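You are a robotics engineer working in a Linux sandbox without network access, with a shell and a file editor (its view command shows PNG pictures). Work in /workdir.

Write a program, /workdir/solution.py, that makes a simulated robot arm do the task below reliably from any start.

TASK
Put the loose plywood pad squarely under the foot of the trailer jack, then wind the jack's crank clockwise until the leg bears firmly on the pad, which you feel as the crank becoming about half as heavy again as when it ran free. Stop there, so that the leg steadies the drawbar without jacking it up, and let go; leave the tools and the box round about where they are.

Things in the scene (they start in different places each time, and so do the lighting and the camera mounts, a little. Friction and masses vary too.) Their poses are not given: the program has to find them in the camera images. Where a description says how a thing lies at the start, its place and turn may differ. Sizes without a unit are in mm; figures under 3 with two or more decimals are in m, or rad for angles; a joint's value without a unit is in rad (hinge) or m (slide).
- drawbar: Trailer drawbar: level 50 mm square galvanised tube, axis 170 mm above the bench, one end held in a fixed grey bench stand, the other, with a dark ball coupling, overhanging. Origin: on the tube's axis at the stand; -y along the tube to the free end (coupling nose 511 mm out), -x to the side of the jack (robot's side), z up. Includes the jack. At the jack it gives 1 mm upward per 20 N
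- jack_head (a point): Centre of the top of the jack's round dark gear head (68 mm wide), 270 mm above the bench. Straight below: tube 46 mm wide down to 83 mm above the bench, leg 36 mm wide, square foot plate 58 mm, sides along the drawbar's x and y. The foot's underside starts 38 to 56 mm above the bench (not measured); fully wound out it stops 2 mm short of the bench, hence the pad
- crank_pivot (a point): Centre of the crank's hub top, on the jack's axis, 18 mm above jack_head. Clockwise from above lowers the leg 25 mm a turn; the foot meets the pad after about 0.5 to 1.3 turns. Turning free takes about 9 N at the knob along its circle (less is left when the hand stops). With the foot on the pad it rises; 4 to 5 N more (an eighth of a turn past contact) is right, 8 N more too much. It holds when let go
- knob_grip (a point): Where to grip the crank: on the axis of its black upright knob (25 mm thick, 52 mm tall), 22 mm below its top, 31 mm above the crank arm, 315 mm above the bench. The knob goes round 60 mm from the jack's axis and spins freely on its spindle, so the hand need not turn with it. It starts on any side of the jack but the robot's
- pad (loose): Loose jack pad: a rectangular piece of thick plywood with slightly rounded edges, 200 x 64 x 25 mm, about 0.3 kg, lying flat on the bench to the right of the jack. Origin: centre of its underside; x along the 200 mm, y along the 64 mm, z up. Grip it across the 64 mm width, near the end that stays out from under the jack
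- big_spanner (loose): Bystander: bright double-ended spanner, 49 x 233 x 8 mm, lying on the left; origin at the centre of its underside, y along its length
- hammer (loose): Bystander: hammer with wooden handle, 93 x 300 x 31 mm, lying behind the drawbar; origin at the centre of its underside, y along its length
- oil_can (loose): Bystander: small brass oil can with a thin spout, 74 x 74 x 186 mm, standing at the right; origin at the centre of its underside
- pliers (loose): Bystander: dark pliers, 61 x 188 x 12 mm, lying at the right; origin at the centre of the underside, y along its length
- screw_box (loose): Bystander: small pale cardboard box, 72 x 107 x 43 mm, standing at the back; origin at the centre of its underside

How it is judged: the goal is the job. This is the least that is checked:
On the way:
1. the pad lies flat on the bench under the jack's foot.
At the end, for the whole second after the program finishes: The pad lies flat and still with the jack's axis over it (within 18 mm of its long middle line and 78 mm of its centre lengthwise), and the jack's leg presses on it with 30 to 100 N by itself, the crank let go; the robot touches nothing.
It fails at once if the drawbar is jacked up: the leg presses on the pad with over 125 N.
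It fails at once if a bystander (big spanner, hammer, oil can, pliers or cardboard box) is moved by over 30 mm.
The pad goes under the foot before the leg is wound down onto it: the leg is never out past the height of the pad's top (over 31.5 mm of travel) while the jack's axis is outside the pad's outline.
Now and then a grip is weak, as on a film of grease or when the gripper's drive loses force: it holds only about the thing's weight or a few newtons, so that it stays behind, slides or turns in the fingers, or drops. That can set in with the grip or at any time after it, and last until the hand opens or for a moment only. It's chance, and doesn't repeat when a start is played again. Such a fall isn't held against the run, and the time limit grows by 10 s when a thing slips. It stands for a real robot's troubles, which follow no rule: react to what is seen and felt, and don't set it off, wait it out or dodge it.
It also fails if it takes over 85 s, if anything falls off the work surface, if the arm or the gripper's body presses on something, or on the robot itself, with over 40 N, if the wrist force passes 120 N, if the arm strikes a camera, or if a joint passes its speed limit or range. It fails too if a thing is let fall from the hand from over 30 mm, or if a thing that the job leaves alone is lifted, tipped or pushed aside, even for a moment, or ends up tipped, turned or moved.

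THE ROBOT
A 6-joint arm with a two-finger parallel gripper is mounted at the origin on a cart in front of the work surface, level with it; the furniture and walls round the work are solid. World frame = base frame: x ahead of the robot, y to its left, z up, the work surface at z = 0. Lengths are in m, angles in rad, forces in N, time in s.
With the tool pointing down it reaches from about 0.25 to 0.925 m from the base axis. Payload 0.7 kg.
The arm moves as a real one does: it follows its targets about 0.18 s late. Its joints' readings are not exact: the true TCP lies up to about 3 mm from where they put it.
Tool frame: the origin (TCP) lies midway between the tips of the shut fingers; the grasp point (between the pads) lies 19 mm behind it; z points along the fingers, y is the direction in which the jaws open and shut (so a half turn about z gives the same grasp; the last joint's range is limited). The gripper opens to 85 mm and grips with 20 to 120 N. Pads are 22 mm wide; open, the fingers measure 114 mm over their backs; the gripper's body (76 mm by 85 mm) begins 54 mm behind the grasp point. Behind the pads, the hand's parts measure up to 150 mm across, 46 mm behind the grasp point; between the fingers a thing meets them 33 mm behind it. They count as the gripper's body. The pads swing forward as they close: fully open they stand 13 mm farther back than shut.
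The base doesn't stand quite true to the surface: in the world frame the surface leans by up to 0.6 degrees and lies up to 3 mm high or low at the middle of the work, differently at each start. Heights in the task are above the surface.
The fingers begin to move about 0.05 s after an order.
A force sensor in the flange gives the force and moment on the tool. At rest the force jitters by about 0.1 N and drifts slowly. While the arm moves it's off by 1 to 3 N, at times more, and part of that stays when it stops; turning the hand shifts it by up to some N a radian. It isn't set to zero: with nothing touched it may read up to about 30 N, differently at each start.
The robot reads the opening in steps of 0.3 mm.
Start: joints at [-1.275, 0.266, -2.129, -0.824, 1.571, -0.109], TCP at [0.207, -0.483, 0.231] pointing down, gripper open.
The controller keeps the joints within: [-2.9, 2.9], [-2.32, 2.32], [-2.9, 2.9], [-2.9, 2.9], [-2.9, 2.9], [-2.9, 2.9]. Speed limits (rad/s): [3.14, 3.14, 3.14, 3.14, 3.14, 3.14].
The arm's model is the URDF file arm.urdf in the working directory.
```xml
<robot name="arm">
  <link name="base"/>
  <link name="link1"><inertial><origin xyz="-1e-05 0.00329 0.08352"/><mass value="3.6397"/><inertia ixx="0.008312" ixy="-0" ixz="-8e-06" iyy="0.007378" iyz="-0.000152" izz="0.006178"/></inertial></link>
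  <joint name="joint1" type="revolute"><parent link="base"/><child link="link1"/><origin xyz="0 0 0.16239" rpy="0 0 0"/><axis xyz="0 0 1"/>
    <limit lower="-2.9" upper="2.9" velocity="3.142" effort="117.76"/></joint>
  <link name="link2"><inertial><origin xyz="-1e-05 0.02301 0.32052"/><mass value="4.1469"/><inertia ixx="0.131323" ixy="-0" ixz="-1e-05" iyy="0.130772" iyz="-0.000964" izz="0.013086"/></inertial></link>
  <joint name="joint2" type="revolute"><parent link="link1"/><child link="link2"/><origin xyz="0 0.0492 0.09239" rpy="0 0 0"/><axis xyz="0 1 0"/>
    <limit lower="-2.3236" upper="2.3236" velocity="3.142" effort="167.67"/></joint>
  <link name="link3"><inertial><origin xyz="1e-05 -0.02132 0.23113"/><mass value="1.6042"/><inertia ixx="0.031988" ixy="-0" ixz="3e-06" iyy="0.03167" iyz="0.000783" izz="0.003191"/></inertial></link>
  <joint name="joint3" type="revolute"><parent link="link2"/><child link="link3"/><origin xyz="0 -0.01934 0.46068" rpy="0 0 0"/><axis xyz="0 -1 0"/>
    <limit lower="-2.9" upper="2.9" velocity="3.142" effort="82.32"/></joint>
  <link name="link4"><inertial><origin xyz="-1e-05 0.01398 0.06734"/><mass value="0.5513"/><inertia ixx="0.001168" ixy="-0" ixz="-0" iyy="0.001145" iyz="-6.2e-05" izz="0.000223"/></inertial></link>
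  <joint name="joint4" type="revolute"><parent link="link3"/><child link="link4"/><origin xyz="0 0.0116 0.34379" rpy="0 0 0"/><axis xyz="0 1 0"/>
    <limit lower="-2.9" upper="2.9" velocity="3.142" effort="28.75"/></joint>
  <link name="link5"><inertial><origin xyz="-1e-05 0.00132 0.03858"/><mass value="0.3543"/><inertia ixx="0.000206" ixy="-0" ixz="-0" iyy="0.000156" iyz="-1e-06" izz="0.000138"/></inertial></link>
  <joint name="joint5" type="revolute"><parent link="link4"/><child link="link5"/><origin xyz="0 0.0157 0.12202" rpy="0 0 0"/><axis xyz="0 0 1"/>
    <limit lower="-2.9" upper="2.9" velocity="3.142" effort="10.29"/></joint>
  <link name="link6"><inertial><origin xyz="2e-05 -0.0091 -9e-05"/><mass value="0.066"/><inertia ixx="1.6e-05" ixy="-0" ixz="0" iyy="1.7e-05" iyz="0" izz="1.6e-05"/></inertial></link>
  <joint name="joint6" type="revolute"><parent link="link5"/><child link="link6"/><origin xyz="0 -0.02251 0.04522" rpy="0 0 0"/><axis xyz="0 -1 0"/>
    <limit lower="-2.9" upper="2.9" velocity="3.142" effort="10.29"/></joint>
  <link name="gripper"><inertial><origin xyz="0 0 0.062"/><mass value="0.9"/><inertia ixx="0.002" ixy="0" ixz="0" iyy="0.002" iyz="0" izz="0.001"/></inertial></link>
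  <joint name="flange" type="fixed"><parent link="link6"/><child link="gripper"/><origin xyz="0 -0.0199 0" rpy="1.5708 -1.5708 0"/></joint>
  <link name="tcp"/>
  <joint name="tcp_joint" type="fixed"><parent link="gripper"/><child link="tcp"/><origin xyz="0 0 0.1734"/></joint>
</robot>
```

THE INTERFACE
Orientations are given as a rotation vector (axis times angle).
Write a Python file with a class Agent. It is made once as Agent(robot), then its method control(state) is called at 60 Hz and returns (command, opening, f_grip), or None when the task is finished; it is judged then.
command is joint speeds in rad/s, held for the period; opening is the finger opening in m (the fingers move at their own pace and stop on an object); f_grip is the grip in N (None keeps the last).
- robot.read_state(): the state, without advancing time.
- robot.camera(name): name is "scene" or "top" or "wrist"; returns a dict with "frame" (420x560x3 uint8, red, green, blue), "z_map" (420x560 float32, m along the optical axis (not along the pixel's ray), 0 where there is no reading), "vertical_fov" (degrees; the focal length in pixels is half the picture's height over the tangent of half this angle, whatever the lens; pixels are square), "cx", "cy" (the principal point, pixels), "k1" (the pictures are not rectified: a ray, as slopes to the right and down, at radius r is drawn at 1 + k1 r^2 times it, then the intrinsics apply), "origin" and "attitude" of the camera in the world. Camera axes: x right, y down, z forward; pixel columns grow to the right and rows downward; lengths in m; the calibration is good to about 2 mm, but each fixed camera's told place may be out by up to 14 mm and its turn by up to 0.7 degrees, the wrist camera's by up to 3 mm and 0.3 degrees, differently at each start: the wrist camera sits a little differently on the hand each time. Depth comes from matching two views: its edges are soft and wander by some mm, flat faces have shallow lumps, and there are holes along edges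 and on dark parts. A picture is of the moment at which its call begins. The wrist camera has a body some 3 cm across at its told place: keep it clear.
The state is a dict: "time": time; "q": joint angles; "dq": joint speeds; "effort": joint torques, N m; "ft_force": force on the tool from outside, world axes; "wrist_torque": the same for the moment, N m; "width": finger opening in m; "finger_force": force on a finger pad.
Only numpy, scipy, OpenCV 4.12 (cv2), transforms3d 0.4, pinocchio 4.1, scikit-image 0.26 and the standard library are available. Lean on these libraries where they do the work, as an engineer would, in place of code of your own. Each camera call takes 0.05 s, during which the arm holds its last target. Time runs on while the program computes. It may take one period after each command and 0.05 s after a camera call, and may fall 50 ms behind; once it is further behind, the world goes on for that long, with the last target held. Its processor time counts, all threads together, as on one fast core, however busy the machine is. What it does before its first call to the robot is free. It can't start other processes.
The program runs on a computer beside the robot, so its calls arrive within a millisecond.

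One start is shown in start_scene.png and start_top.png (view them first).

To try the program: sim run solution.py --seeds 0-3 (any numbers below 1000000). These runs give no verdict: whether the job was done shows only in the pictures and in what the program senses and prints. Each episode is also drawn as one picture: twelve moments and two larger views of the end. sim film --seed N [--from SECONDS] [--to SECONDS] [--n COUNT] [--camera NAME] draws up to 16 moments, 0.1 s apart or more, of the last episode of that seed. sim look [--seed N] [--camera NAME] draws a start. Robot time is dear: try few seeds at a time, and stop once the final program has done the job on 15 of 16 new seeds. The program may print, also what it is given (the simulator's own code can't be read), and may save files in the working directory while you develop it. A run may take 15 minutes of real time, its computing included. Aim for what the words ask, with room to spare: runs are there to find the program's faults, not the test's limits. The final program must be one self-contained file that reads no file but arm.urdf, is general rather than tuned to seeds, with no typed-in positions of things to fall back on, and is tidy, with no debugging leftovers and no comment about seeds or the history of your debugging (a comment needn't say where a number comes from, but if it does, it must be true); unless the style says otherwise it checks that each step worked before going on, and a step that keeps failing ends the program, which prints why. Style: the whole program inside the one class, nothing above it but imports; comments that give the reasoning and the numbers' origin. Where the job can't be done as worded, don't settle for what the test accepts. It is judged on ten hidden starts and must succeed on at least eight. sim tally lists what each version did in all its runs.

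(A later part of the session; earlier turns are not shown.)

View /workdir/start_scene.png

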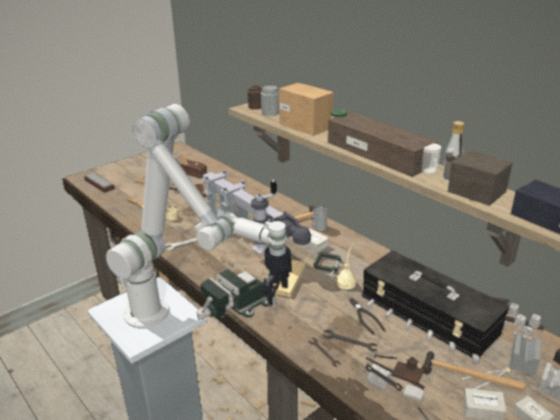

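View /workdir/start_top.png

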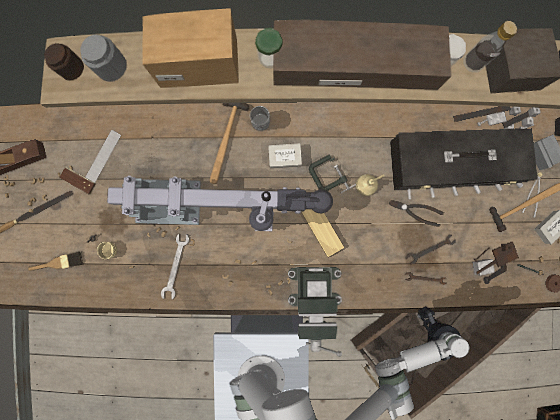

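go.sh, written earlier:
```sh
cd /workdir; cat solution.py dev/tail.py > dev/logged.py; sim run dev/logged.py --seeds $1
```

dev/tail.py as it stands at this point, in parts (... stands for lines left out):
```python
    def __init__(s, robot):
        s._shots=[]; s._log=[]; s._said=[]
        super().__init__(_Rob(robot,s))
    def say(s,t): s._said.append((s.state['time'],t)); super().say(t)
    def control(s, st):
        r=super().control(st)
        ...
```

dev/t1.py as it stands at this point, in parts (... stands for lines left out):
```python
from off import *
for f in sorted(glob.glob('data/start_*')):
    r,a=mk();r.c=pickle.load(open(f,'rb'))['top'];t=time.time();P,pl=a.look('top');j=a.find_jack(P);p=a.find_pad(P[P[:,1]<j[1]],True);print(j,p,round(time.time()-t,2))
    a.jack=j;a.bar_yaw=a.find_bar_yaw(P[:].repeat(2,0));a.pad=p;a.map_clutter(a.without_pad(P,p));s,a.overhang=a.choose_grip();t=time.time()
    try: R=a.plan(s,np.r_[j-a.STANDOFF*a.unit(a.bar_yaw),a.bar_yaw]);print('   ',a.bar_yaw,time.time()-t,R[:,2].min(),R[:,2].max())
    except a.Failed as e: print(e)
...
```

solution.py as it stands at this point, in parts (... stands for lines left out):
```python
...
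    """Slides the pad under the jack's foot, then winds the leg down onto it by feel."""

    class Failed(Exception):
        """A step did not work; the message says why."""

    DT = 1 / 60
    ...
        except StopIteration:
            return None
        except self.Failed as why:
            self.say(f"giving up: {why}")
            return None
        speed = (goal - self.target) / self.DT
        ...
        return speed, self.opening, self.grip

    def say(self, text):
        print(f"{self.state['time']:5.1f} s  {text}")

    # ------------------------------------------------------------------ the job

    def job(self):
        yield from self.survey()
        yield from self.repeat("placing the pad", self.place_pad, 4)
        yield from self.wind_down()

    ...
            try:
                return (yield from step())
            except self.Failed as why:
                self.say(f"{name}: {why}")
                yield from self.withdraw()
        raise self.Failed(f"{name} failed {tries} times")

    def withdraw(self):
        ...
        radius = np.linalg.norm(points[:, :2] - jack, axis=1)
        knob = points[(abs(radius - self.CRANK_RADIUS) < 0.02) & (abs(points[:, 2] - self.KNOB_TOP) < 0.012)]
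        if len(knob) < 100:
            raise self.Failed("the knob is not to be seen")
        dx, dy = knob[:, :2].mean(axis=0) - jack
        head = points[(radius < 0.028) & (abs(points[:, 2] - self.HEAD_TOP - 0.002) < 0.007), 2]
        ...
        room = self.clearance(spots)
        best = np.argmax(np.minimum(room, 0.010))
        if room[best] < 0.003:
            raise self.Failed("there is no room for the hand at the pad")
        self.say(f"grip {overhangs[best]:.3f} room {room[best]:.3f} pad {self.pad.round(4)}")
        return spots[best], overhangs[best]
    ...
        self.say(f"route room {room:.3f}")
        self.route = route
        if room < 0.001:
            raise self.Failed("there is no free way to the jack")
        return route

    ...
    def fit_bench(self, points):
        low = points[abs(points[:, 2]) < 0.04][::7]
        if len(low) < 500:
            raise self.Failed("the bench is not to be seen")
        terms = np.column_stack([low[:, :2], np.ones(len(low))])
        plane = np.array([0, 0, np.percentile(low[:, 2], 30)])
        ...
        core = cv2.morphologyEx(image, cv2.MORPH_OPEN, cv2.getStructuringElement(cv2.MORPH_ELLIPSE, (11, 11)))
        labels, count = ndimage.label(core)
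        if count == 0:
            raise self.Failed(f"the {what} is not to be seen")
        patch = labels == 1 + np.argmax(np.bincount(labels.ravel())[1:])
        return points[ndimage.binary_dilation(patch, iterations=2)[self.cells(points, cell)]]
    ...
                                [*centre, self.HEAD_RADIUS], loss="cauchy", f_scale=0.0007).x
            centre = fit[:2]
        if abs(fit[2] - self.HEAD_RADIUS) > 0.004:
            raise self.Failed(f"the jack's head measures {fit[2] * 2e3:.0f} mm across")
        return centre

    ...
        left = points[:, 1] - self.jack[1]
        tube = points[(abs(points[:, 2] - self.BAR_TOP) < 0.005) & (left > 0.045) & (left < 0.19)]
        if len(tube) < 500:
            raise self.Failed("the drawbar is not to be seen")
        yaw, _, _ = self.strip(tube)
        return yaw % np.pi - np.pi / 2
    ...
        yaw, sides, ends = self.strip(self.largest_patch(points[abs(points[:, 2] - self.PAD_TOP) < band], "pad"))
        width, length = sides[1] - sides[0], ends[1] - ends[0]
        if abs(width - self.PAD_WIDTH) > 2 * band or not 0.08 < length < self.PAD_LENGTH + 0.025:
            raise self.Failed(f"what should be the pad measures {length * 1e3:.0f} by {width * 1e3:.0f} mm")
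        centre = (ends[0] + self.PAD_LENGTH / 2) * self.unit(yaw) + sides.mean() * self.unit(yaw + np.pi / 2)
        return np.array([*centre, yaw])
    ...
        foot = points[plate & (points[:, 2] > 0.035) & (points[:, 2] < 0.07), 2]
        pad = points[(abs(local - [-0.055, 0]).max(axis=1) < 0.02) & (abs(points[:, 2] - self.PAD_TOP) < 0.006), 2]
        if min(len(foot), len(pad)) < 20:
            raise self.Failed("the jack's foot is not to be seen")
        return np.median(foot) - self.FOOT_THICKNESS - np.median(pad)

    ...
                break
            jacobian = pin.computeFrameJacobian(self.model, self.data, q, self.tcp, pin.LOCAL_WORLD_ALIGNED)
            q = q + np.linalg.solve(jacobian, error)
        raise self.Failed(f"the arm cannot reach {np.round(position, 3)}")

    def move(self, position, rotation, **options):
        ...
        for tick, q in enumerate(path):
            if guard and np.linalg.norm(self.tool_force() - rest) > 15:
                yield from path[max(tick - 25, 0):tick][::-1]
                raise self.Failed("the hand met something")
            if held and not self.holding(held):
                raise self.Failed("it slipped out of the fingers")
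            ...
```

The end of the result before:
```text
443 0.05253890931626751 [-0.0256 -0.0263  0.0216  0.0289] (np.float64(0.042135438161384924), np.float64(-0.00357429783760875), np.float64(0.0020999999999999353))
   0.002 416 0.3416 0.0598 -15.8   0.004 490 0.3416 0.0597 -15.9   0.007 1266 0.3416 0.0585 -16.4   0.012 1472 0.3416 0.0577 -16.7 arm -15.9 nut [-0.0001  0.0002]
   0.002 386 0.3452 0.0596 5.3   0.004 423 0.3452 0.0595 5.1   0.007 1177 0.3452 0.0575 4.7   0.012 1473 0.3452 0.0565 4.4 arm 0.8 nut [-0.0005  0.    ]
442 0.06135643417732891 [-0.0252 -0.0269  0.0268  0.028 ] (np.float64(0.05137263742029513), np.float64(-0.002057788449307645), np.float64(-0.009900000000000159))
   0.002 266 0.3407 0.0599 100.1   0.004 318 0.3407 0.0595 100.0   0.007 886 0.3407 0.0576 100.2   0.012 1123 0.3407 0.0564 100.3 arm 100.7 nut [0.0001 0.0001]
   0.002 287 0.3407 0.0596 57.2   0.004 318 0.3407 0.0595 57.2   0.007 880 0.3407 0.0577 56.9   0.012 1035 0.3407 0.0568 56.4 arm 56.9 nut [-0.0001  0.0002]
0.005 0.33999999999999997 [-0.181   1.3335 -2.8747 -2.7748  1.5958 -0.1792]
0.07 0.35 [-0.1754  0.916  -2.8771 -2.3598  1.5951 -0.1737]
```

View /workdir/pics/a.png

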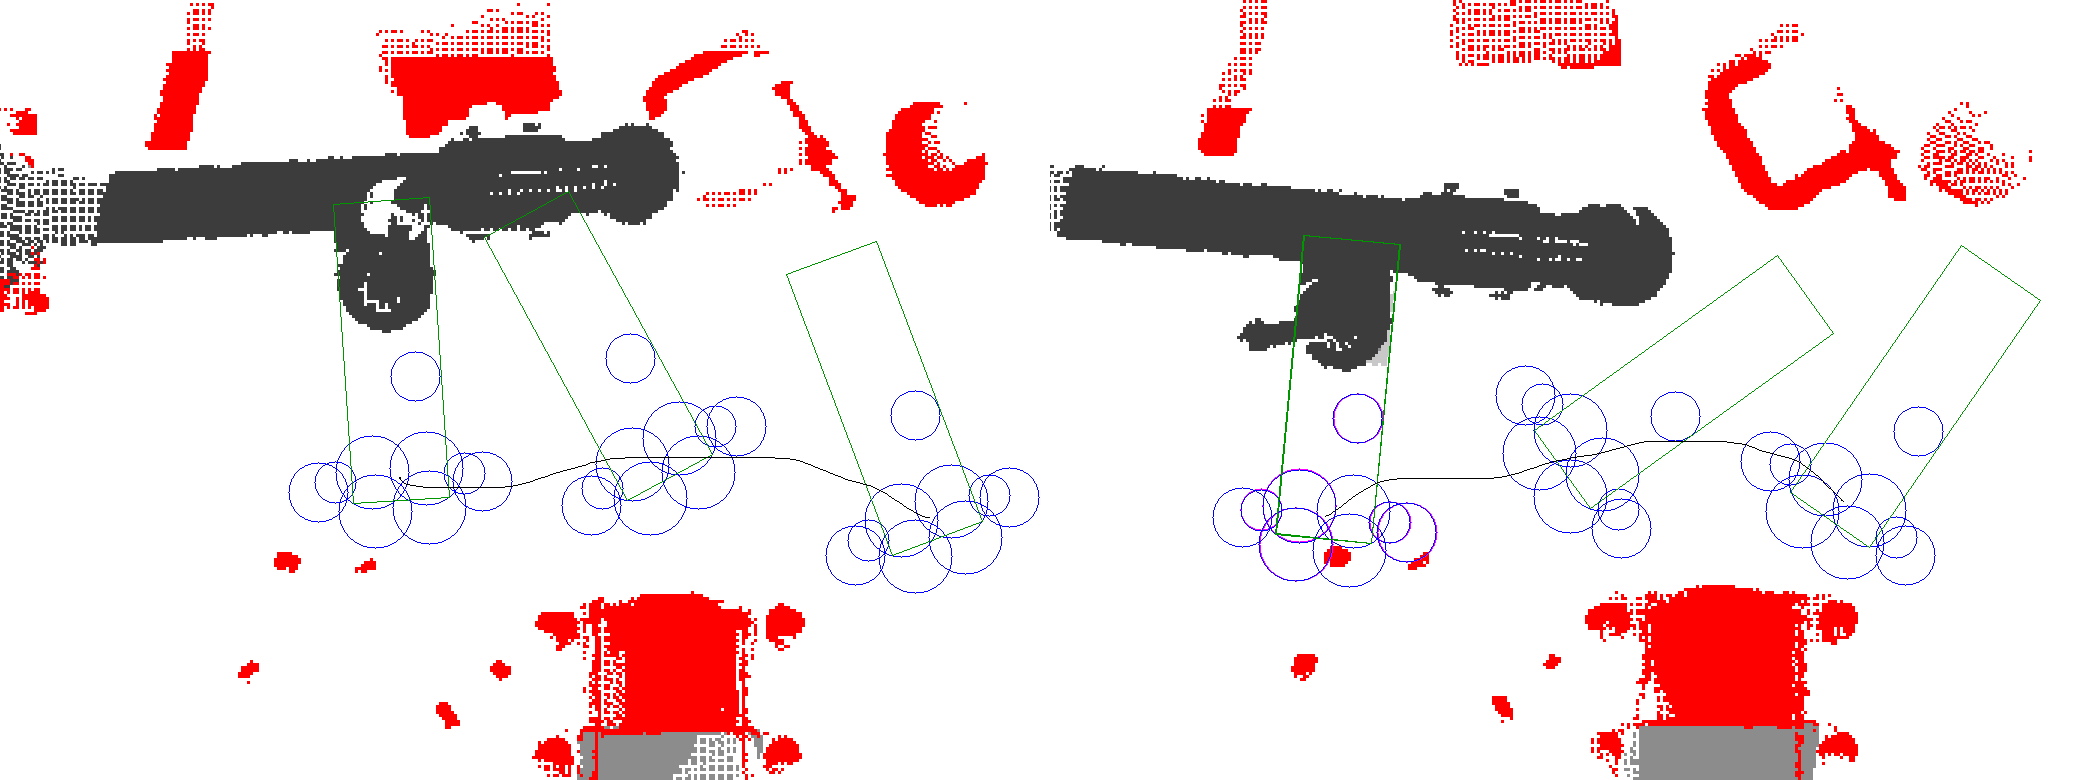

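```bash
cd /workdir; cat > solution.py <<'E'
import cv2
import numpy as np
import pinocchio as pin
from scipy import ndimage
from scipy.interpolate import PchipInterpolator
from scipy.optimize import least_squares
from scipy.spatial.transform import Rotation
from skimage.graph import MCP_Geometric
from skimage.morphology import remove_small_objects


class Agent:
    """Puts the pad under the jack's foot, then winds the leg down onto it by feel.

    The job is one generator that yields a joint target per control period. Each step checks its
    own result and raises Failed; the hand then lets go, looks afresh and tries the step again.

    Units are m, rad, N and s. A plane (a, b, c) is the bench, z = a x + b y + c. Points from the
    cameras are (x, y, height above that plane). A pad or a spot is (x, y, yaw) on the bench: the
    pad's centre, or the place of the grasp point, with the yaw pointing away from the robot.
    """

    class Failed(Exception):
        """A step did not work; the message says why."""

    # From the description of the robot.
    DT = 1 / 60
    LAG = 0.18
    OPEN = 0.085
    GRASP_DEPTH = 0.019

    # From the description of the task.
    PAD_LENGTH, PAD_WIDTH, PAD_TOP = 0.200, 0.064, 0.025
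    HEAD_RADIUS, HEAD_TOP, BAR_TOP = 0.034, 0.270, 0.195
    CRANK_RADIUS, KNOB_WIDTH, KNOB_GRIP, KNOB_TOP = 0.060, 0.025, 0.315, 0.337
    LEAD = 0.025 / (2 * np.pi)  # leg travel per radian of the crank
    BAR_STIFFNESS = 20e3
    FREE_LOAD = 9.0
    # The screw trades travel for force: 1 N more at the knob is 15 N more on the pad.
    GEARING = CRANK_RADIUS / LEAD
    # The middle of the 30 to 100 N wanted, which is 4.3 N more at the knob.
    LEG_FORCE = 65.0

    # Measured: the foot plate's top as seen, less the leg's travel until contact was felt.
    FOOT_THICKNESS = 0.007

    # Fingertip height for travelling: 3 cm over the knob, the tallest thing in the way.
    TRAVEL = 0.37
    # The wrist camera sticks out towards the jack while the pad is held. Leaning the hand back
    # draws it in by 18 mm; much more would bring the arm's wrist down on things behind the pad.
    TILT = np.radians(8)
    # From the grasp point to the jack's axis. That leaves 13 mm between camera and gear head and
    # puts the axis 45 mm past the pad's centre, with the whole foot on the pad.
    STANDOFF = 0.130
    # Nearer to the base than this, the elbow meets its limit with the hand low and leaning.
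    NEAREST = 0.356
    # The foot starts at least 13 mm over the pad. Half of that clears both bench and foot, and a
    # pad that slips has next to no way to fall.
    CARRY_LIFT = 0.006
    # Yaw for cranking: the camera stands out to the right, away from the shelf behind the jack.
    SIDEWAYS = -np.pi / 2
    # Speed at which the hand gives way, per newton. The arm is about 2.5 N/mm stiff (measured),
    # so this settles in 0.8 s, slow enough to be stable with the arm's lag.
    GIVE = 0.5e-3

    # The open, leaning hand from above: (lowest height, circles (ahead, left, radius) about the
    # grasp point) for fingers, knuckles, body and camera. The pad it holds counts as fingers.
    HAND = (
        (0.011, ((0, 0.043, 0.014), (0, -0.043, 0.014))),
        (0.030, ((-0.006, 0.055, 0.020), (-0.006, -0.055, 0.020))),
        (0.064, ((0.005, 0.018, 0.025), (0.005, -0.018, 0.025),
                 (-0.021, 0.018, 0.025), (-0.021, -0.018, 0.025))),
        (0.130, ((0.067, -0.015, 0.017),)),
    )
    # The part of the bench that is searched and mapped: what the arm reaches ahead of its cart.
    MAP_ORIGIN, MAP_SIZE, CELL = np.array([0.25, -0.7]), np.array([0.6, 1.2]), 0.002

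    def __init__(self, robot):
        self.robot = robot
        self.model = pin.buildModelFromUrdf("arm.urdf")
        self.data = self.model.createData()
        self.tcp = self.model.getFrameId("tcp")
        self.rays = {}
        self.state = self.target = None
        self.opening, self.grip = self.OPEN, 40.0
        self.script = self.job()

        # What is known of the scene.
        self.bench = self.jack = self.bar_yaw = self.pad = None
        self.clutter = self.fields = None
        self.aim = 0.0  # sideways correction to where the pad is put
        # What is known of the winding. Angles are clockwise from where the crank started.
        self.first_angle = self.rest_height = self.contact = None
        self.turned = self.felt = 0.0
        self.free = self.FREE_LOAD
        self.loads = []

    def control(self, state):
        self.state = state
        if self.target is None:
            self.target = state["q"].copy()
        try:
            goal = next(self.script)
        except StopIteration:
            return None
        except self.Failed as why:
            self.say(f"giving up: {why}")
            return None
        speed = (goal - self.target) / self.DT
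        self.target = goal
        return speed, self.opening, self.grip

    def say(self, text):
        print(f"{self.state['time']:5.1f} s  {text}")

    # ---------------------------------------------------------------------------------- the job

    def job(self):
        yield from self.repeat("finding the jack and the pad", self.overview, 3)
        yield from self.repeat("measuring the jack", self.survey, 3)
        yield from self.repeat("placing the pad", self.place_pad, 4)
        yield from self.repeat("winding the leg down", self.wind_down, 6)

    def repeat(self, name, step, tries):
        for _ in range(tries):
            try:
                yield from step()
                return
            except self.Failed as why:
                self.say(f"{name}: {why}")
                yield from self.withdraw()
        raise self.Failed(f"{name} failed {tries} times")

    def overview(self):
        """Rough places from the top camera, while the arm is still out of its way."""
        yield self.target
        self.clutter, _ = self.look("top")
        self.jack = self.spot_jack(self.clutter)
        self.pad = self.find_pad(self.clutter[self.clutter[:, 1] < self.jack[1]], band=0.011)
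        self.clutter = self.without_pad(self.clutter)

    def survey(self):
        """The jack from just above. It also shows how far out the top camera is."""
        position, rotation = self.pose(self.target)
        yield from self.follow([([*position[:2], self.TRAVEL], rotation),
                                ([*(self.jack - 0.02), self.TRAVEL + 0.02], self.hand(0))])
        points, self.bench = yield from self.look_still()
        jack = self.find_jack(points)
        self.bar_yaw = self.find_bar_yaw(points, jack)
        shift = np.append(jack - self.jack, 0)
        self.jack, self.pad = jack, self.pad + shift
        self.clutter = np.vstack([self.clutter + shift, self.without_pad(points)])
        self.say(f"jack at {jack.round(3)}, drawbar turned {np.degrees(self.bar_yaw):.1f} deg")

    # ---------------------------------------------------------------------------------- the pad

    def place_pad(self):
        near_end = self.pad - 0.085 * np.append(self.unit(self.pad[2]), 0)
        yield from self.move(*self.pad_hand(near_end, self.TRAVEL, self.bench))
        points, _ = yield from self.look_still()
        self.pad = self.find_pad(points)
        if self.fields is None:
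            self.map_clutter(np.vstack([self.clutter, self.without_pad(points)]))

        # A second look from just over the grasp gives the pad and the bench to a millimetre or two.
        spot, _ = self.choose_grip()
        yield from self.follow([self.pad_hand(spot, lift, self.bench) for lift in (self.TRAVEL, 0.11)])
        points, plane = yield from self.look_still()
        self.pad = self.find_pad(points)
        spot, overhang = self.choose_grip()
        # Its height is best seen from close by, its slope from the wider view.
        floor = self.bench + [0, 0, (plane - self.bench) @ [*spot[:2], 1]]
        route = self.plan(spot, overhang)

        yield from self.follow([self.pad_hand(spot, lift, floor) for lift in (0.06, 0)], speed=0.12)
        # Gripped hard, since the pad's weight hangs well outside the fingers.
        yield from self.close_on(self.PAD_WIDTH, 100.0)
        try:
            aimed = yield from self.carry_pad(route, overhang, floor)
        except self.Failed:
            yield from self.set_down()
            raise
        yield from self.set_down()
        yield from self.withdraw()
        yield from self.check_pad(aimed)

    def carry_pad(self, route, overhang, floor):
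        """Carry the pad in just over the bench. Returns whether it arrived true in the fingers."""
        lift = self.CARRY_LIFT
        yield from self.move(*self.pad_hand(route[0], lift, floor), speed=0.02, guard=False)
        try:
            yield from self.follow([self.pad_hand(spot, lift, floor) for spot in route],
                                   speed=0.12, turn=0.6, held=self.PAD_WIDTH)
        finally:
            position, rotation = self.pose(self.state["q"])
            yaw = np.arctan2(rotation[1, 0], rotation[0, 0])
            self.pad = np.append(position[:2] + overhang * self.unit(yaw), yaw)

        # The hand faces the way it did for the survey, so the error in the camera's mounting is
        # the same in both pictures and drops out of the difference.
        points, _ = yield from self.look_still(floor + [0, 0, lift])
        self.pad = self.find_pad(points)
        _, aside, twist = self.pad_error(self.jack)
        aside += self.aim
        if abs(aside) > 0.008 or abs(twist) > 0.04:
            return False
        spot = route[-1] + aside * np.append(self.unit(self.bar_yaw + np.pi / 2), 0)
        yield from self.move(*self.pad_hand(spot, lift, floor), speed=0.03)
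        return True

    def set_down(self):
        """Lower the hand until the bench pushes back with more than the pad's 3 N of weight."""
        hanging = yield from self.mean_force(0.3)
        position, rotation = self.pose(self.target)
        for drop in np.arange(0, self.CARRY_LIFT + 0.004, 0.005 * self.DT):
            if self.state["ft_force"][2] - hanging[2] > 3.5:
                break
            yield self.solve(position - [0, 0, drop], rotation, self.target)

    def check_pad(self, aimed):
        """From in front and to the right, one picture shows the pad, the foot and the gear head."""
        yield from self.move([*(self.jack + [-0.095, 0.035]), self.TRAVEL], self.hand(self.SIDEWAYS))
        points, _ = yield from self.look_still()
        jack = self.find_jack(points)
        self.pad = self.find_pad(points)
        ahead, aside, twist = self.pad_error(jack)
        report = (f"the jack's axis is {ahead * 1e3:.0f} mm along and {aside * 1e3:.1f} mm across"
                  f" the pad, which is turned {np.degrees(twist):.1f} deg")
        # The 58 mm foot is wholly on the pad within 71 mm along and 3 mm across; this view itself
        # is good to about 2 mm.
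        if abs(ahead) > 0.068 or abs(aside) > 0.005 or abs(twist) > 0.07:
            if aimed and abs(aside) < 0.010:
                self.aim += aside
            raise self.Failed(report)
        gap = self.find_gap(points, jack)
        self.contact = gap / self.LEAD
        self.say(f"pad in place: {report}; the foot is {gap * 1e3:.1f} mm above it")

    def pad_error(self, jack):
        ahead, aside = self.local(jack[None], self.pad[:2], self.pad[2])[0]
        return ahead, aside, self.pad[2] - self.bar_yaw

    def pad_hand(self, spot, lift, plane):
        """The hand's pose at a spot. With no lift, the fingertips are 7 mm above the bench."""
        rotation = self.hand(spot[2], self.TILT)
        grasp = self.world(spot[:2], 0, plane) + [0, 0, self.GRASP_DEPTH + 0.001 + lift]
        return grasp + self.GRASP_DEPTH * rotation[:, 2], rotation

    # -------------------------------------------------------------------------------- the crank

    def wind_down(self):
        centre, angle, rise = yield from self.see_crank()
        if not self.bears(rise):
            rotation = self.hand(self.SIDEWAYS)
            knob = centre + np.append(self.CRANK_RADIUS * self.unit(angle), 0)
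            yield from self.follow([([*knob[:2], self.TRAVEL], rotation), (knob, rotation)], speed=0.12)
            # The hand keeps this orientation, so the force sensor keeps this zero.
            yield from self.wait(0.3)
            zero = yield from self.mean_force(0.3)
            yield from self.close_on(self.KNOB_WIDTH, 80.0)
            yield from self.relax(zero)
            # The hand has moved onto the true knob; the jack's axis was seen with the same error.
            centre = centre + self.pose(self.state["q"])[0] - knob
            yield from self.turn_crank(centre, zero)
            yield from self.relax(zero)
            yield from self.withdraw()
            _, _, rise = yield from self.see_crank()
        report = (f"{self.turned / (2 * np.pi):.2f} turns, {self.felt:.0f} N felt on the leg,"
                  f" drawbar {rise * 1e3:.1f} mm up")
        if not self.bears(rise):
            raise self.Failed(f"the leg does not bear yet: {report}")
        self.say(f"done: {report}")

    def bears(self, rise):
        """Firm contact, with the drawbar seen to have given way to it.

        The drawbar hinges at its stand, so the foot scrubs over the pad as it rises. That friction
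        can double the leg's force (measured): the rise gives only the least that it can be.
        """
        return rise > 0.0012 and max(self.felt, rise * self.BAR_STIFFNESS) > 45

    def see_crank(self):
        """The centre of the hand's circle, the knob's angle and the drawbar's rise so far."""
        # From here the knob shows on any side of the jack, between the fingers at worst.
        yield from self.move([*(self.jack + [0, 0.035]), self.TRAVEL + 0.02], self.hand(self.SIDEWAYS))
        points, plane = yield from self.look_still()
        jack = self.find_jack(points)
        offsets = points[:, :2] - jack
        radius, height = np.linalg.norm(offsets, axis=1), points[:, 2]
        knob = (abs(radius - self.CRANK_RADIUS) < 0.02) & (abs(height - self.KNOB_TOP) < 0.015)
        if knob.sum() < 100:
            raise self.Failed("the knob is not to be seen")
        # Only its very top: the flank shows on one side and would pull the centre that way.
        x, y = offsets[knob & (height > np.percentile(height[knob], 98) - 0.0035)].mean(axis=0)
        if abs(np.hypot(x, y) - self.CRANK_RADIUS) > 0.005:
            raise self.Failed("the knob is not on the crank's circle")
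        angle = np.arctan2(y, x)
        head = np.median(height[(radius < 0.028) & (abs(height - self.HEAD_TOP - 0.002) < 0.007)])

        if self.first_angle is None:
            self.first_angle, self.rest_height = angle, head
        # The hand has counted the whole turns; the picture gives the rest, even after a slip.
        self.turned += self.wrap(self.first_angle - angle - self.turned)
        rise = head - self.rest_height
        self.contact = self.turned - rise / self.LEAD if rise > 0.0005 else max(self.contact, self.turned)
        # Gripped 2 mm high, to keep the fingertips well over the crank's arm and hub.
        return self.world(jack, self.KNOB_GRIP - self.GRASP_DEPTH + 0.002 + rise, plane), angle, rise

    def turn_crank(self, centre, zero):
        """Lead the knob clockwise, giving way across the circle and in height, until the leg bears."""
        position, rotation = self.pose(self.target)
        x, y, height = position - centre
        radius, angle = np.hypot(x, y), np.arctan2(y, x)
        x, y, _ = self.pose(self.state["q"])[0] - centre
        was, began, rate = np.arctan2(y, x), self.turned, 0.0
        towards_stand = self.unit(self.bar_yaw + np.pi / 2)
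        recent = []
        # Should nothing be felt: 1 rad past the contact foreseen is 80 N by the drawbar's spring.
        while self.turned < self.contact + 1.0 - rate * self.LAG:
            x, y, _ = self.pose(self.state["q"])[0] - centre
            now = np.arctan2(y, x)
            self.turned, was = self.turned + self.wrap(was - now), now
            force = self.state["ft_force"] - zero
            # The hand also leans on the drawbar: downwards, and along it, 145 mm above a hinge
            # that is 300 mm from the jack (measured).
            lean = force[2] + 0.48 * force[:2] @ towards_stand
            recent = recent[-7:] + [(force[:2] @ self.unit(now + np.pi / 2), lean)]
            load, lean = np.mean(recent, axis=0)
            extra = load - self.free

            # The first few degrees only take up the give in the arm.
            under_way = self.turned - began > 0.1
            if not self.holding(self.KNOB_WIDTH) or (under_way and extra < -3.0):
                raise self.Failed("the knob slipped in the fingers")
            if under_way:
                self.loads.append((self.turned, load))
            if extra < 1.5 or self.turned < self.contact - 1.0:
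                self.update_free_load()

            # What the leg will bear by itself. Leaning counts once to twice, as the foot's
            # friction goes, and ends when the hand lets go.
            leg = extra * self.GEARING - 1.5 * lean
            self.felt = max(self.felt, leg) if extra > 2.5 else self.felt
            # At the slow rate some 8 N more come on through smoothing and the arm's lag. An extra
            # of 6 N ends it in any case, well short of the 8 N that is too much.
            if (extra > 2.5 and leg > self.LEG_FORCE - 8) or extra > 6.0:
                self.felt += 8
                return

            near = extra > 1.2 or self.turned > self.contact - 0.3
            rate += np.clip((0.22 if near else 0.6) - rate, -2 * self.DT, 2 * self.DT)
            angle -= rate * self.DT
            radius += self.GIVE * self.DT * force[:2] @ self.unit(now)
            height += self.GIVE * self.DT * force[2]
            if abs(radius - self.CRANK_RADIUS) > 0.015:
                raise self.Failed("the knob left the crank's circle")
            yield self.solve(centre + np.append(radius * self.unit(angle), height), rotation, self.target)

    def update_free_load(self):
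        """The free-running load a little way back: before any contact, yet with the same sensor error."""
        loads = [load for turned, load in self.loads if 0.3 < self.turned - turned < 1.0]
        if len(loads) > 20:
            self.free = np.median(loads)

    def relax(self, zero):
        """Give way in all directions, so that the arm is not sprung against the knob."""
        position, rotation = self.pose(self.target)
        for _ in range(round(0.9 / self.DT)):
            position = position + 1.5 * self.GIVE * self.DT * (self.state["ft_force"] - zero)
            yield self.solve(position, rotation, self.target)

    # --------------------------------------------------------------------------------- planning

    def without_pad(self, points):
        size = np.array([self.PAD_LENGTH, self.PAD_WIDTH])
        inside = (abs(self.local(points, self.pad[:2], self.pad[2])) < size / 2 + 0.012).all(axis=1)
        return points[~(inside & (points[:, 2] < self.PAD_TOP + 0.015))]

    def map_clutter(self, points):
        """For each part of the hand, a map of the distance to things tall enough to meet it."""
        height = points[:, 2]
        images = [self.raster(points[height > lowest], self.CELL) for lowest, _ in self.HAND]
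        # The pad passes under the drawbar and the jack, and over wood shavings (under 8 square cm).
        overhead = (height > 0.11) | (np.linalg.norm(points[:, :2] - self.jack, axis=1) < 0.06)
        low = ndimage.binary_closing(self.raster(points[(height > self.HAND[0][0]) & ~overhead], self.CELL),
                                     np.ones((3, 3)))
        images[0] = remove_small_objects(low, max_size=round(8e-4 / self.CELL ** 2))
        self.fields = [ndimage.distance_transform_edt(~image) * self.CELL for image in images]

    def clearance(self, spots, overhang=None):
        """The room round the hand at each spot, and round the pad if one is held."""
        outlines = [list(circles) for _, circles in self.HAND]
        if overhang is not None:
            outlines[0] += [(overhang + x, y, 0.008)
                            for x in np.linspace(-0.092, 0.092, 7) for y in (-0.024, 0.024)]
        cos, sin = self.unit(spots[..., 2])
        least = np.full(cos.shape, np.inf)
        for field, circles in zip(self.fields, outlines):
            for x, y, radius in circles:
                cells = [(spots[..., 0] + x * cos - y * sin - self.MAP_ORIGIN[0]) / self.CELL,
                         (spots[..., 1] + x * sin + y * cos - self.MAP_ORIGIN[1]) / self.CELL]
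                distance = ndimage.map_coordinates(field, cells, order=0, mode="nearest")
                least = np.minimum(least, distance - radius)
        return least

    def choose_grip(self):
        """The spot nearest the pad's near end with 10 mm of room, and how far the centre overhangs."""
        overhangs = np.arange(0.085, 0.03, -0.002)
        spots = self.pad - np.outer(overhangs, np.append(self.unit(self.pad[2]), 0))
        room = np.where(np.linalg.norm(spots[:, :2], axis=1) > self.NEAREST, self.clearance(spots), 0)
        best = np.argmax(np.minimum(room, 0.010))
        if room[best] < 0.003:
            raise self.Failed("there is no room for the hand at the pad")
        return spots[best], overhangs[best]

    def plan(self, start, overhang):
        """A short, roomy way in (x, y, yaw) for hand and pad, ending square to the jack's foot."""
        standoff = min(self.STANDOFF, np.linalg.norm(self.jack) - self.NEAREST)
        goal = np.append(self.jack - standoff * self.unit(self.bar_yaw), self.bar_yaw)
        step, margin = np.array([0.005, 0.005, 0.07]), np.array([0.06, 0.04, 0.6])
        below = np.ceil((start - np.minimum(start, goal) + margin) / step).astype(int)
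        above = np.ceil((np.maximum(start, goal) - start + margin) / step).astype(int)
        spots = start + step * np.stack(np.meshgrid(*map(np.arange, -below, above + 1), indexing="ij"), axis=-1)
        # A step with 20 mm of room costs double, one with 10 mm nine times as much.
        cost = 1 + (0.02 / np.maximum(self.clearance(spots, overhang), 0.001)) ** 3
        cost[np.hypot(spots[..., 0], spots[..., 1]) < self.NEAREST] = cost.max()
        end = tuple(below + np.round((goal - start) / step).astype(int))
        search = MCP_Geometric(cost)
        search.find_costs([tuple(below)], [end])
        route = np.vstack([spots[tuple(np.transpose(search.traceback(end)))], goal])
        route = ndimage.gaussian_filter1d(np.pad(route, ((6, 6), (0, 0)), "edge"), 2,
                                          axis=0, truncate=3, mode="nearest")
        room = self.clearance(route, overhang).min()
        if room < 0.001:
            raise self.Failed("there is no free way to the jack")
        self.say(f"pad at {self.pad.round(3)}, way to the jack has {room * 1e3:.0f} mm of room")
        return route

    # ----------------------------------------------------------------------------------- seeing

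    def look_still(self, plane=None):
        yield from self.wait(self.LAG + 0.12)
        return self.look("wrist", plane)

    def look(self, name, plane=None):
        """A camera's points over the bench, and the bench's plane (fitted unless it is given)."""
        shot = self.robot.camera(name)
        depth = cv2.medianBlur(shot["z_map"], 3)
        if name not in self.rays:
            rows, columns = depth.shape
            focal = rows / 2 / np.tan(np.radians(shot["vertical_fov"]) / 2)
            lens = np.array([[focal, 0, shot["cx"]], [0, focal, shot["cy"]], [0, 0, 1]])
            pixels = np.indices((columns, rows)).T.reshape(-1, 1, 2).astype(float)
            slopes = cv2.undistortPoints(pixels, lens, np.array([shot["k1"], 0, 0, 0]))
            self.rays[name] = np.dstack([slopes.reshape(rows, columns, 2), np.ones_like(depth)])
        # Soft edges leave points hanging in the air, known by their steep change of depth.
        spread = cv2.morphologyEx(depth, cv2.MORPH_GRADIENT, np.ones((3, 3), np.uint8))
        good = (depth > 0) & (spread < 0.02 * depth)
        attitude = Rotation.from_rotvec(shot["attitude"]).as_matrix()
        points = (self.rays[name][good] * depth[good, None]) @ attitude.T + shot["origin"]
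        # Above the knob there are only the shelf and the robot's own fingers.
        place = points[:, :2] - self.MAP_ORIGIN
        points = points[((place > 0) & (place < self.MAP_SIZE)).all(axis=1) & (points[:, 2] < self.KNOB_TOP + 0.025)]
        if plane is None:
            plane = self.fit_bench(points)
        # Each point is dropped along the bench's normal, since the jack leans with the bench.
        height = points[:, 2] - points[:, :2] @ plane[:2] - plane[2]
        return np.column_stack([points[:, :2] + np.outer(height, plane[:2]), height]), plane

    def fit_bench(self, points):
        low = points[abs(points[:, 2]) < 0.04][::7]
        if len(low) < 500:
            raise self.Failed("the bench is not to be seen")
        terms = np.column_stack([low[:, :2], np.ones(len(low))])
        plane = np.array([0, 0, np.percentile(low[:, 2], 30)])
        for band in (0.012, 0.008, 0.005, 0.003, 0.003):
            near = abs(terms @ plane - low[:, 2]) < band
            plane = np.linalg.lstsq(terms[near], low[near, 2], rcond=None)[0]
        return plane

    def cells(self, points, cell):
        return tuple(np.round(np.clip(points[:, :2] - self.MAP_ORIGIN, 0, self.MAP_SIZE) / cell).astype(int).T)

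    def raster(self, points, cell):
        image = np.zeros(np.ceil(self.MAP_SIZE / cell).astype(int) + 1, bool)
        image[self.cells(points, cell)] = True
        return image

    def largest_patch(self, points, what):
        """The points of the largest patch over 44 mm wide, which no tool's handle is."""
        cell = 0.004
        image = self.raster(points, cell).astype(np.uint8)
        image = cv2.morphologyEx(image, cv2.MORPH_CLOSE, np.ones((3, 3), np.uint8))
        core = cv2.morphologyEx(image, cv2.MORPH_OPEN, cv2.getStructuringElement(cv2.MORPH_ELLIPSE, (11, 11)))
        labels, count = ndimage.label(core)
        if count == 0:
            raise self.Failed(f"the {what} is not to be seen")
        patch = labels == 1 + np.argmax(np.bincount(labels.ravel())[1:])
        return points[ndimage.binary_dilation(patch, iterations=2)[self.cells(points, cell)]]

    def narrowest_strip(self, points):
        """The yaw of the narrowest strip that holds the points, its two sides and its two ends."""
        points = points[::1 + len(points) // 4000, :2]
        yaw = 0.0
        for span in (np.pi / 2, 0.06, 0.006):
            yaws = yaw + np.linspace(-span, span, 41)
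            sides = np.percentile(points @ self.unit(yaws + np.pi / 2), [1, 99], axis=0)
            best = np.argmin(sides[1] - sides[0])
            yaw = yaws[best]
        return yaw, sides[:, best], np.percentile(points @ self.unit(yaw), [0.3, 99.7])

    def head_points(self, points):
        return points[(points[:, 2] > self.HEAD_TOP - 0.015) & (points[:, 2] < self.HEAD_TOP + 0.03)]

    def spot_jack(self, points):
        return self.largest_patch(self.head_points(points), "jack")[:, :2].mean(axis=0)

    def find_jack(self, points):
        """The jack's axis, from a circle fitted to the gear head's rim; the crank's arm is an outlier."""
        head, centre = self.head_points(points)[:, :2], self.jack
        for reach in (0.07, 0.05):
            near = np.linalg.norm(head - centre, axis=1) < reach
            if near.sum() < 500:
                raise self.Failed("the jack's head is not where it was expected")
            centre = np.median(head[near], axis=0)
        for _ in range(2):
            offsets = head[np.linalg.norm(head - centre, axis=1) < self.HEAD_RADIUS + 0.01] - centre
            sector = (np.degrees(np.arctan2(offsets[:, 1], offsets[:, 0])) // 5).astype(int) + 37
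            outermost = ndimage.maximum_position(np.linalg.norm(offsets, axis=1), sector, np.unique(sector))
            rim = centre + offsets[np.ravel(outermost)]
            fit = least_squares(lambda circle: np.linalg.norm(rim - circle[:2], axis=1) - circle[2],
                                [*centre, self.HEAD_RADIUS], loss="cauchy", f_scale=0.0007).x
            centre = fit[:2]
        if abs(fit[2] - self.HEAD_RADIUS) > 0.004:
            raise self.Failed(f"the jack's head measures {fit[2] * 2e3:.0f} mm across")
        return centre

    def find_bar_yaw(self, points, jack):
        """The direction of the drawbar's x, from the bare tube between the jack and the stand."""
        left = points[:, 1] - jack[1]
        tube = points[(abs(points[:, 2] - self.BAR_TOP) < 0.005) & (left > 0.045) & (left < 0.19)]
        if len(tube) < 500:
            raise self.Failed("the drawbar is not to be seen")
        return self.narrowest_strip(tube)[0] % np.pi - np.pi / 2

    def find_pad(self, points, band=0.005):
        """The pad from its sides and its near end: the far end may be hidden or out of the picture."""
        top = self.largest_patch(points[abs(points[:, 2] - self.PAD_TOP) < band], "pad")
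        yaw, sides, ends = self.narrowest_strip(top)
        width, length = np.ptp(sides), np.ptp(ends)
        if abs(width - self.PAD_WIDTH) > 2 * band or not 0.08 < length < self.PAD_LENGTH + 0.025:
            raise self.Failed(f"what should be the pad measures {length * 1e3:.0f} by {width * 1e3:.0f} mm")
        centre = (ends[0] + self.PAD_LENGTH / 2) * self.unit(yaw) + sides.mean() * self.unit(yaw + np.pi / 2)
        return np.append(centre, yaw)

    def find_gap(self, points, jack):
        """How far the foot is above the pad: the plate round the leg against the pad just before it."""
        local, height = self.local(points, jack, self.bar_yaw), points[:, 2]
        plate = (abs(local).max(axis=1) < 0.027) & (np.linalg.norm(local, axis=1) > 0.023)
        foot = height[plate & (height > 0.035) & (height < 0.07)]
        pad = height[(abs(local - [-0.055, 0]).max(axis=1) < 0.02) & (abs(height - self.PAD_TOP) < 0.006)]
        if min(len(foot), len(pad)) < 20:
            raise self.Failed("the jack's foot is not to be seen")
        return np.median(foot) - self.FOOT_THICKNESS - np.median(pad)

    # --------------------------------------------------------------------------------- geometry

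    @staticmethod
    def unit(angle):
        return np.array([np.cos(angle), np.sin(angle)])

    @staticmethod
    def wrap(angle):
        return (angle + np.pi) % (2 * np.pi) - np.pi

    @staticmethod
    def world(place, height, plane):
        return np.append(place - height * plane[:2], plane @ [*place, 1] + height)

    @staticmethod
    def hand(yaw, tilt=0.0):
        """Fingers down, the camera towards the yaw, leaning back from it by the tilt."""
        return Rotation.from_euler("ZYX", [yaw, -tilt, np.pi]).as_matrix()

    def local(self, points, origin, yaw):
        return (points[:, :2] - origin) @ self.unit(np.array([yaw, yaw + np.pi / 2]))

    def pose(self, q):
        pin.framesForwardKinematics(self.model, self.data, q)
        frame = self.data.oMf[self.tcp]
        return frame.translation.copy(), frame.rotation.copy()

    def solve(self, position, rotation, q):
        """Joint angles for a pose, by Newton's method from angles close by."""
        for _ in range(20):
            here, facing = self.pose(q)
            error = np.concatenate([position - here, pin.log3(rotation @ facing.T)])
            if abs(error).max() < 1e-6:
                if (abs(q) < self.model.upperPositionLimit - 0.01).all():
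                    return q
                break
            jacobian = pin.computeFrameJacobian(self.model, self.data, q, self.tcp, pin.LOCAL_WORLD_ALIGNED)
            q = q + np.linalg.solve(jacobian, error)
        raise self.Failed(f"the arm cannot reach {np.round(position, 3)}")

    # ----------------------------------------------------------------------------------- moving

    def move(self, position, rotation, **options):
        yield from self.follow([(position, rotation)], **options)

    def follow(self, poses, speed=0.3, turn=1.2, guard=True, held=None):
        """Straight lines through the poses, at these mean speeds of the TCP and of any joint.

        The whole way is solved before the arm moves. The peak is 1.6 times the mean, which keeps
        the joints under two thirds of their speed limit.
        """
        joints, clock = [self.target], [0.0]
        here, facing = self.pose(self.target)
        for position, rotation in poses:
            shift, twist = position - here, pin.log3(rotation @ facing.T)
            length = np.linalg.norm(shift)
            pieces = int(max(length / 0.015, np.linalg.norm(twist) / 0.08)) + 1
            for share in np.arange(1, pieces + 1) / pieces:
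                q = self.solve(here + share * shift, pin.exp3(share * twist) @ facing, joints[-1])
                clock.append(clock[-1] + max(length / pieces / speed, abs(q - joints[-1]).max() / turn, 1e-6))
                joints.append(q)
            here, facing = np.asarray(position), rotation
        ticks = int((clock[-1] + 0.3) / self.DT)
        progress = (1 - np.cos(np.linspace(0, np.pi, ticks + 1))) / 2
        path = np.pad(PchipInterpolator(clock, joints)(progress * clock[-1]), ((3, 3), (0, 0)), "edge")
        path = ndimage.uniform_filter1d(path, 7, axis=0, mode="nearest")  # rounds the corners

        rest = self.tool_force()
        for tick, q in enumerate(path):
            # Half the 40 N the hand may press with, yet well over the sensor's error in motion.
            if guard and np.linalg.norm(self.tool_force() - rest) > 20:
                yield from path[max(tick - 25, 0):tick][::-1]
                raise self.Failed("the hand met something")
            if held and not self.holding(held):
                raise self.Failed("the grip gave way")
            yield q

    def withdraw(self):
        """Let go and rise straight up, the way by which the hand comes down."""
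        if self.opening < self.OPEN:
            self.opening = self.OPEN
            yield from self.wait(0.6)
        position, rotation = self.pose(self.target)
        if position[2] < self.TRAVEL - 0.005:
            yield from self.move([*position[:2], self.TRAVEL], rotation, guard=False)

    def close_on(self, width, force):
        """Close gently, at 0.1 m/s, on a thing of known width."""
        yield from self.wait(self.LAG)
        self.grip = force
        while self.opening > width - 0.02:
            self.opening -= 0.1 * self.DT
            yield self.target
        yield from self.wait(0.3)
        if not self.holding(width):
            raise self.Failed(f"the fingers stopped at {self.state['width'] * 1e3:.0f} mm"
                              f" with {self.state['finger_force']:.0f} N")

    def holding(self, width):
        return abs(self.state["width"] - width) < 0.005 and self.state["finger_force"] > self.grip / 4

    def wait(self, seconds):
        for _ in range(round(seconds / self.DT)):
            yield self.target

    def mean_force(self, seconds):
        readings = []
        for q in self.wait(seconds):
            readings.append(self.state["ft_force"])
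            yield q
        return np.mean(readings, axis=0)

    def tool_force(self):
        """In the tool's axes, in which the sensor's offset stays nearly the same as the hand turns."""
        return self.pose(self.state["q"])[1].T @ self.state["ft_force"]
E
python3 - <<'E'
s=open('/workdir/dev/tail.py').read()
s=s.replace("    def say(s,t)","    def plan(s,*a):\n        s.route=super().plan(*a);return s.route\n    def turn_crank(s,c,z):\n        s.traces=getattr(s,'traces',[])+[(s.state['time'],c,z,s.turned,s.contact)]\n        try: yield from super().turn_crank(c,z)\n        finally: s.traces[-1]+=(s.state['time'],s.free)\n    def say(s,t)")
open('/workdir/dev/tail.py','w').write(s)
E
sed -i 's/j=a.find_jack(P);p=a.find_pad(P\[P\[:,1\]<j\[1\]\],True)/j=a.spot_jack(P);p=a.find_pad(P[P[:,1]<j[1]],.011)/; s/find_bar_yaw(P\[:\].repeat(2,0))/find_bar_yaw(P.repeat(2,0),j)/; s/without_pad(P,p)/without_pad(P)/; s/a.plan(s,.*a.bar_yaw\]);print/a.plan(s,a.overhang);print/; /^d=pickle/,$d' dev/t1.py; python3 dev/t1.py | grep -v '^ *-\?0\.[0-9]\{6\}' && bash dev/go.sh 1-3
```

```text
[0.5892 0.106 ] [ 0.496  -0.1697 -0.0308] 0.07
  0.0 s  pad at [ 0.496 -0.17  -0.031], way to the jack has 11 mm of room
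[0.5892 0.0083] [ 0.5082 -0.3191  0.3346] 0.07
  0.0 s  pad at [ 0.508 -0.319  0.335], way to the jack has 16 mm of room
[0.5484 0.0745] [ 0.4943 -0.3341  0.1046] 0.07
  0.0 s  pad at [ 0.494 -0.334  0.105], way to the jack has 21 mm of room
[0.5793 0.0034] [ 0.5153 -0.2273  0.1151] 0.06
  0.0 s  pad at [ 0.515 -0.227  0.115], way to the jack has 14 mm of room
[0.5497 0.0722] [ 0.4982 -0.3029 -0.5893] 0.06
  0.0 s  pad at [ 0.498 -0.303 -0.589], way to the jack has 21 mm of room
[0.4956 0.1118] [ 0.4888 -0.1628  0.2791] 0.06
  0.0 s  pad at [ 0.489 -0.163  0.279], way to the jack has 11 mm of room
[0.5353 0.0913] [ 0.5154 -0.2406  0.3307] 0.06
  0.0 s  pad at [ 0.515 -0.241  0.331], way to the jack has 14 mm of room
[0.5521 0.1058] [ 0.5295 -0.3022 -0.214 ] 0.05
  0.0 s  pad at [ 0.529 -0.302 -0.214], way to the jack has 14 mm of room
[0.5662 0.0786] [ 0.5312 -0.3284 -0.5846] 0.06
  0.0 s  pad at [ 0.531 -0.328 -0.585], way to the jack has 20 mm of room
[0.5853 0.0443] [ 0.5373 -0.2142  0.0075] 0.06
  0.0 s  pad at [ 0.537 -0.214  0.008], way to the jack has 12 mm of room
[0.5076 0.0238] [ 0.4925 -0.2449 -0.0267] 0.06
  0.0 s  pad at [ 0.493 -0.245 -0.027], way to the jack has 12 mm of room
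[0.492  0.0659] [ 0.4773 -0.2717  0.2884] 0.06
  0.0 s  pad at [ 0.477 -0.272  0.288], way to the jack has 18 mm of room
seed 1: ran (42.92 s, 0.1 s of it while the program computed)
  peaks (forces smoothed over 0.04 s; joint_speed as a share of its limit): {'wrist_N': 20.04, 'joint_speed': 0.48}
  printed:
      3.5 s  jack at [0.602 0.09 ], drawbar turned 10.0 deg
      7.0 s  pad at [ 0.51  -0.189 -0.046], way to the jack has 11 mm of room
     19.2 s  pad in place: the jack's axis is 42 mm along and -2.6 mm across the pad, which is turned 0.6 deg; the foot is 25.0 mm above it
     41.6 s  done: 1.09 turns, 65 N felt on the leg, drawbar 2.3 mm up
    /workdir/data/run_1799224723_348.pkl
seed 2: ran (39.54 s, 0.07 s of it while the program computed)
  peaks (forces smoothed over 0.04 s; joint_speed as a share of its limit): {'wrist_N': 18.05, 'joint_speed': 0.48}
  printed:
      3.2 s  jack at [ 0.57  -0.001], drawbar turned 6.1 deg
      6.5 s  pad at [ 0.504 -0.233  0.101], way to the jack has 10 mm of room
     18.8 s  pad in place: the jack's axis is 43 mm along and -1.5 mm across the pad, which is turned -0.3 deg; the foot is 18.2 mm above it
     38.2 s  done: 0.80 turns, 65 N felt on the leg, drawbar 1.9 mm up
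    /workdir/data/run_1799224717_337.pkl
seed 3: ran (46.68 s, 0.05 s of it while the program computed)
  peaks (forces smoothed over 0.04 s; joint_speed as a share of its limit): {'wrist_N': 22.01, 'joint_speed': 0.49}
  printed:
      3.3 s  jack at [0.553 0.089], drawbar turned 5.1 deg
      7.1 s  pad at [ 0.497 -0.32   0.094], way to the jack has 14 mm of room
     22.1 s  pad in place: the jack's axis is 43 mm along and -4.2 mm across the pad, which is turned 0.7 deg; the foot is 28.4 mm above it
     45.3 s  done: 1.21 turns, 66 N felt on the leg, drawbar 2.1 mm up
    /workdir/data/run_1799224727_883.pkl
seed 1 drawn, picture: /workdir/pics/film_18_1.png
seed 2 drawn, picture: /workdir/pics/film_18_2.png
seed 3 drawn, picture: /workdir/pics/film_18_3.png
3 run
```

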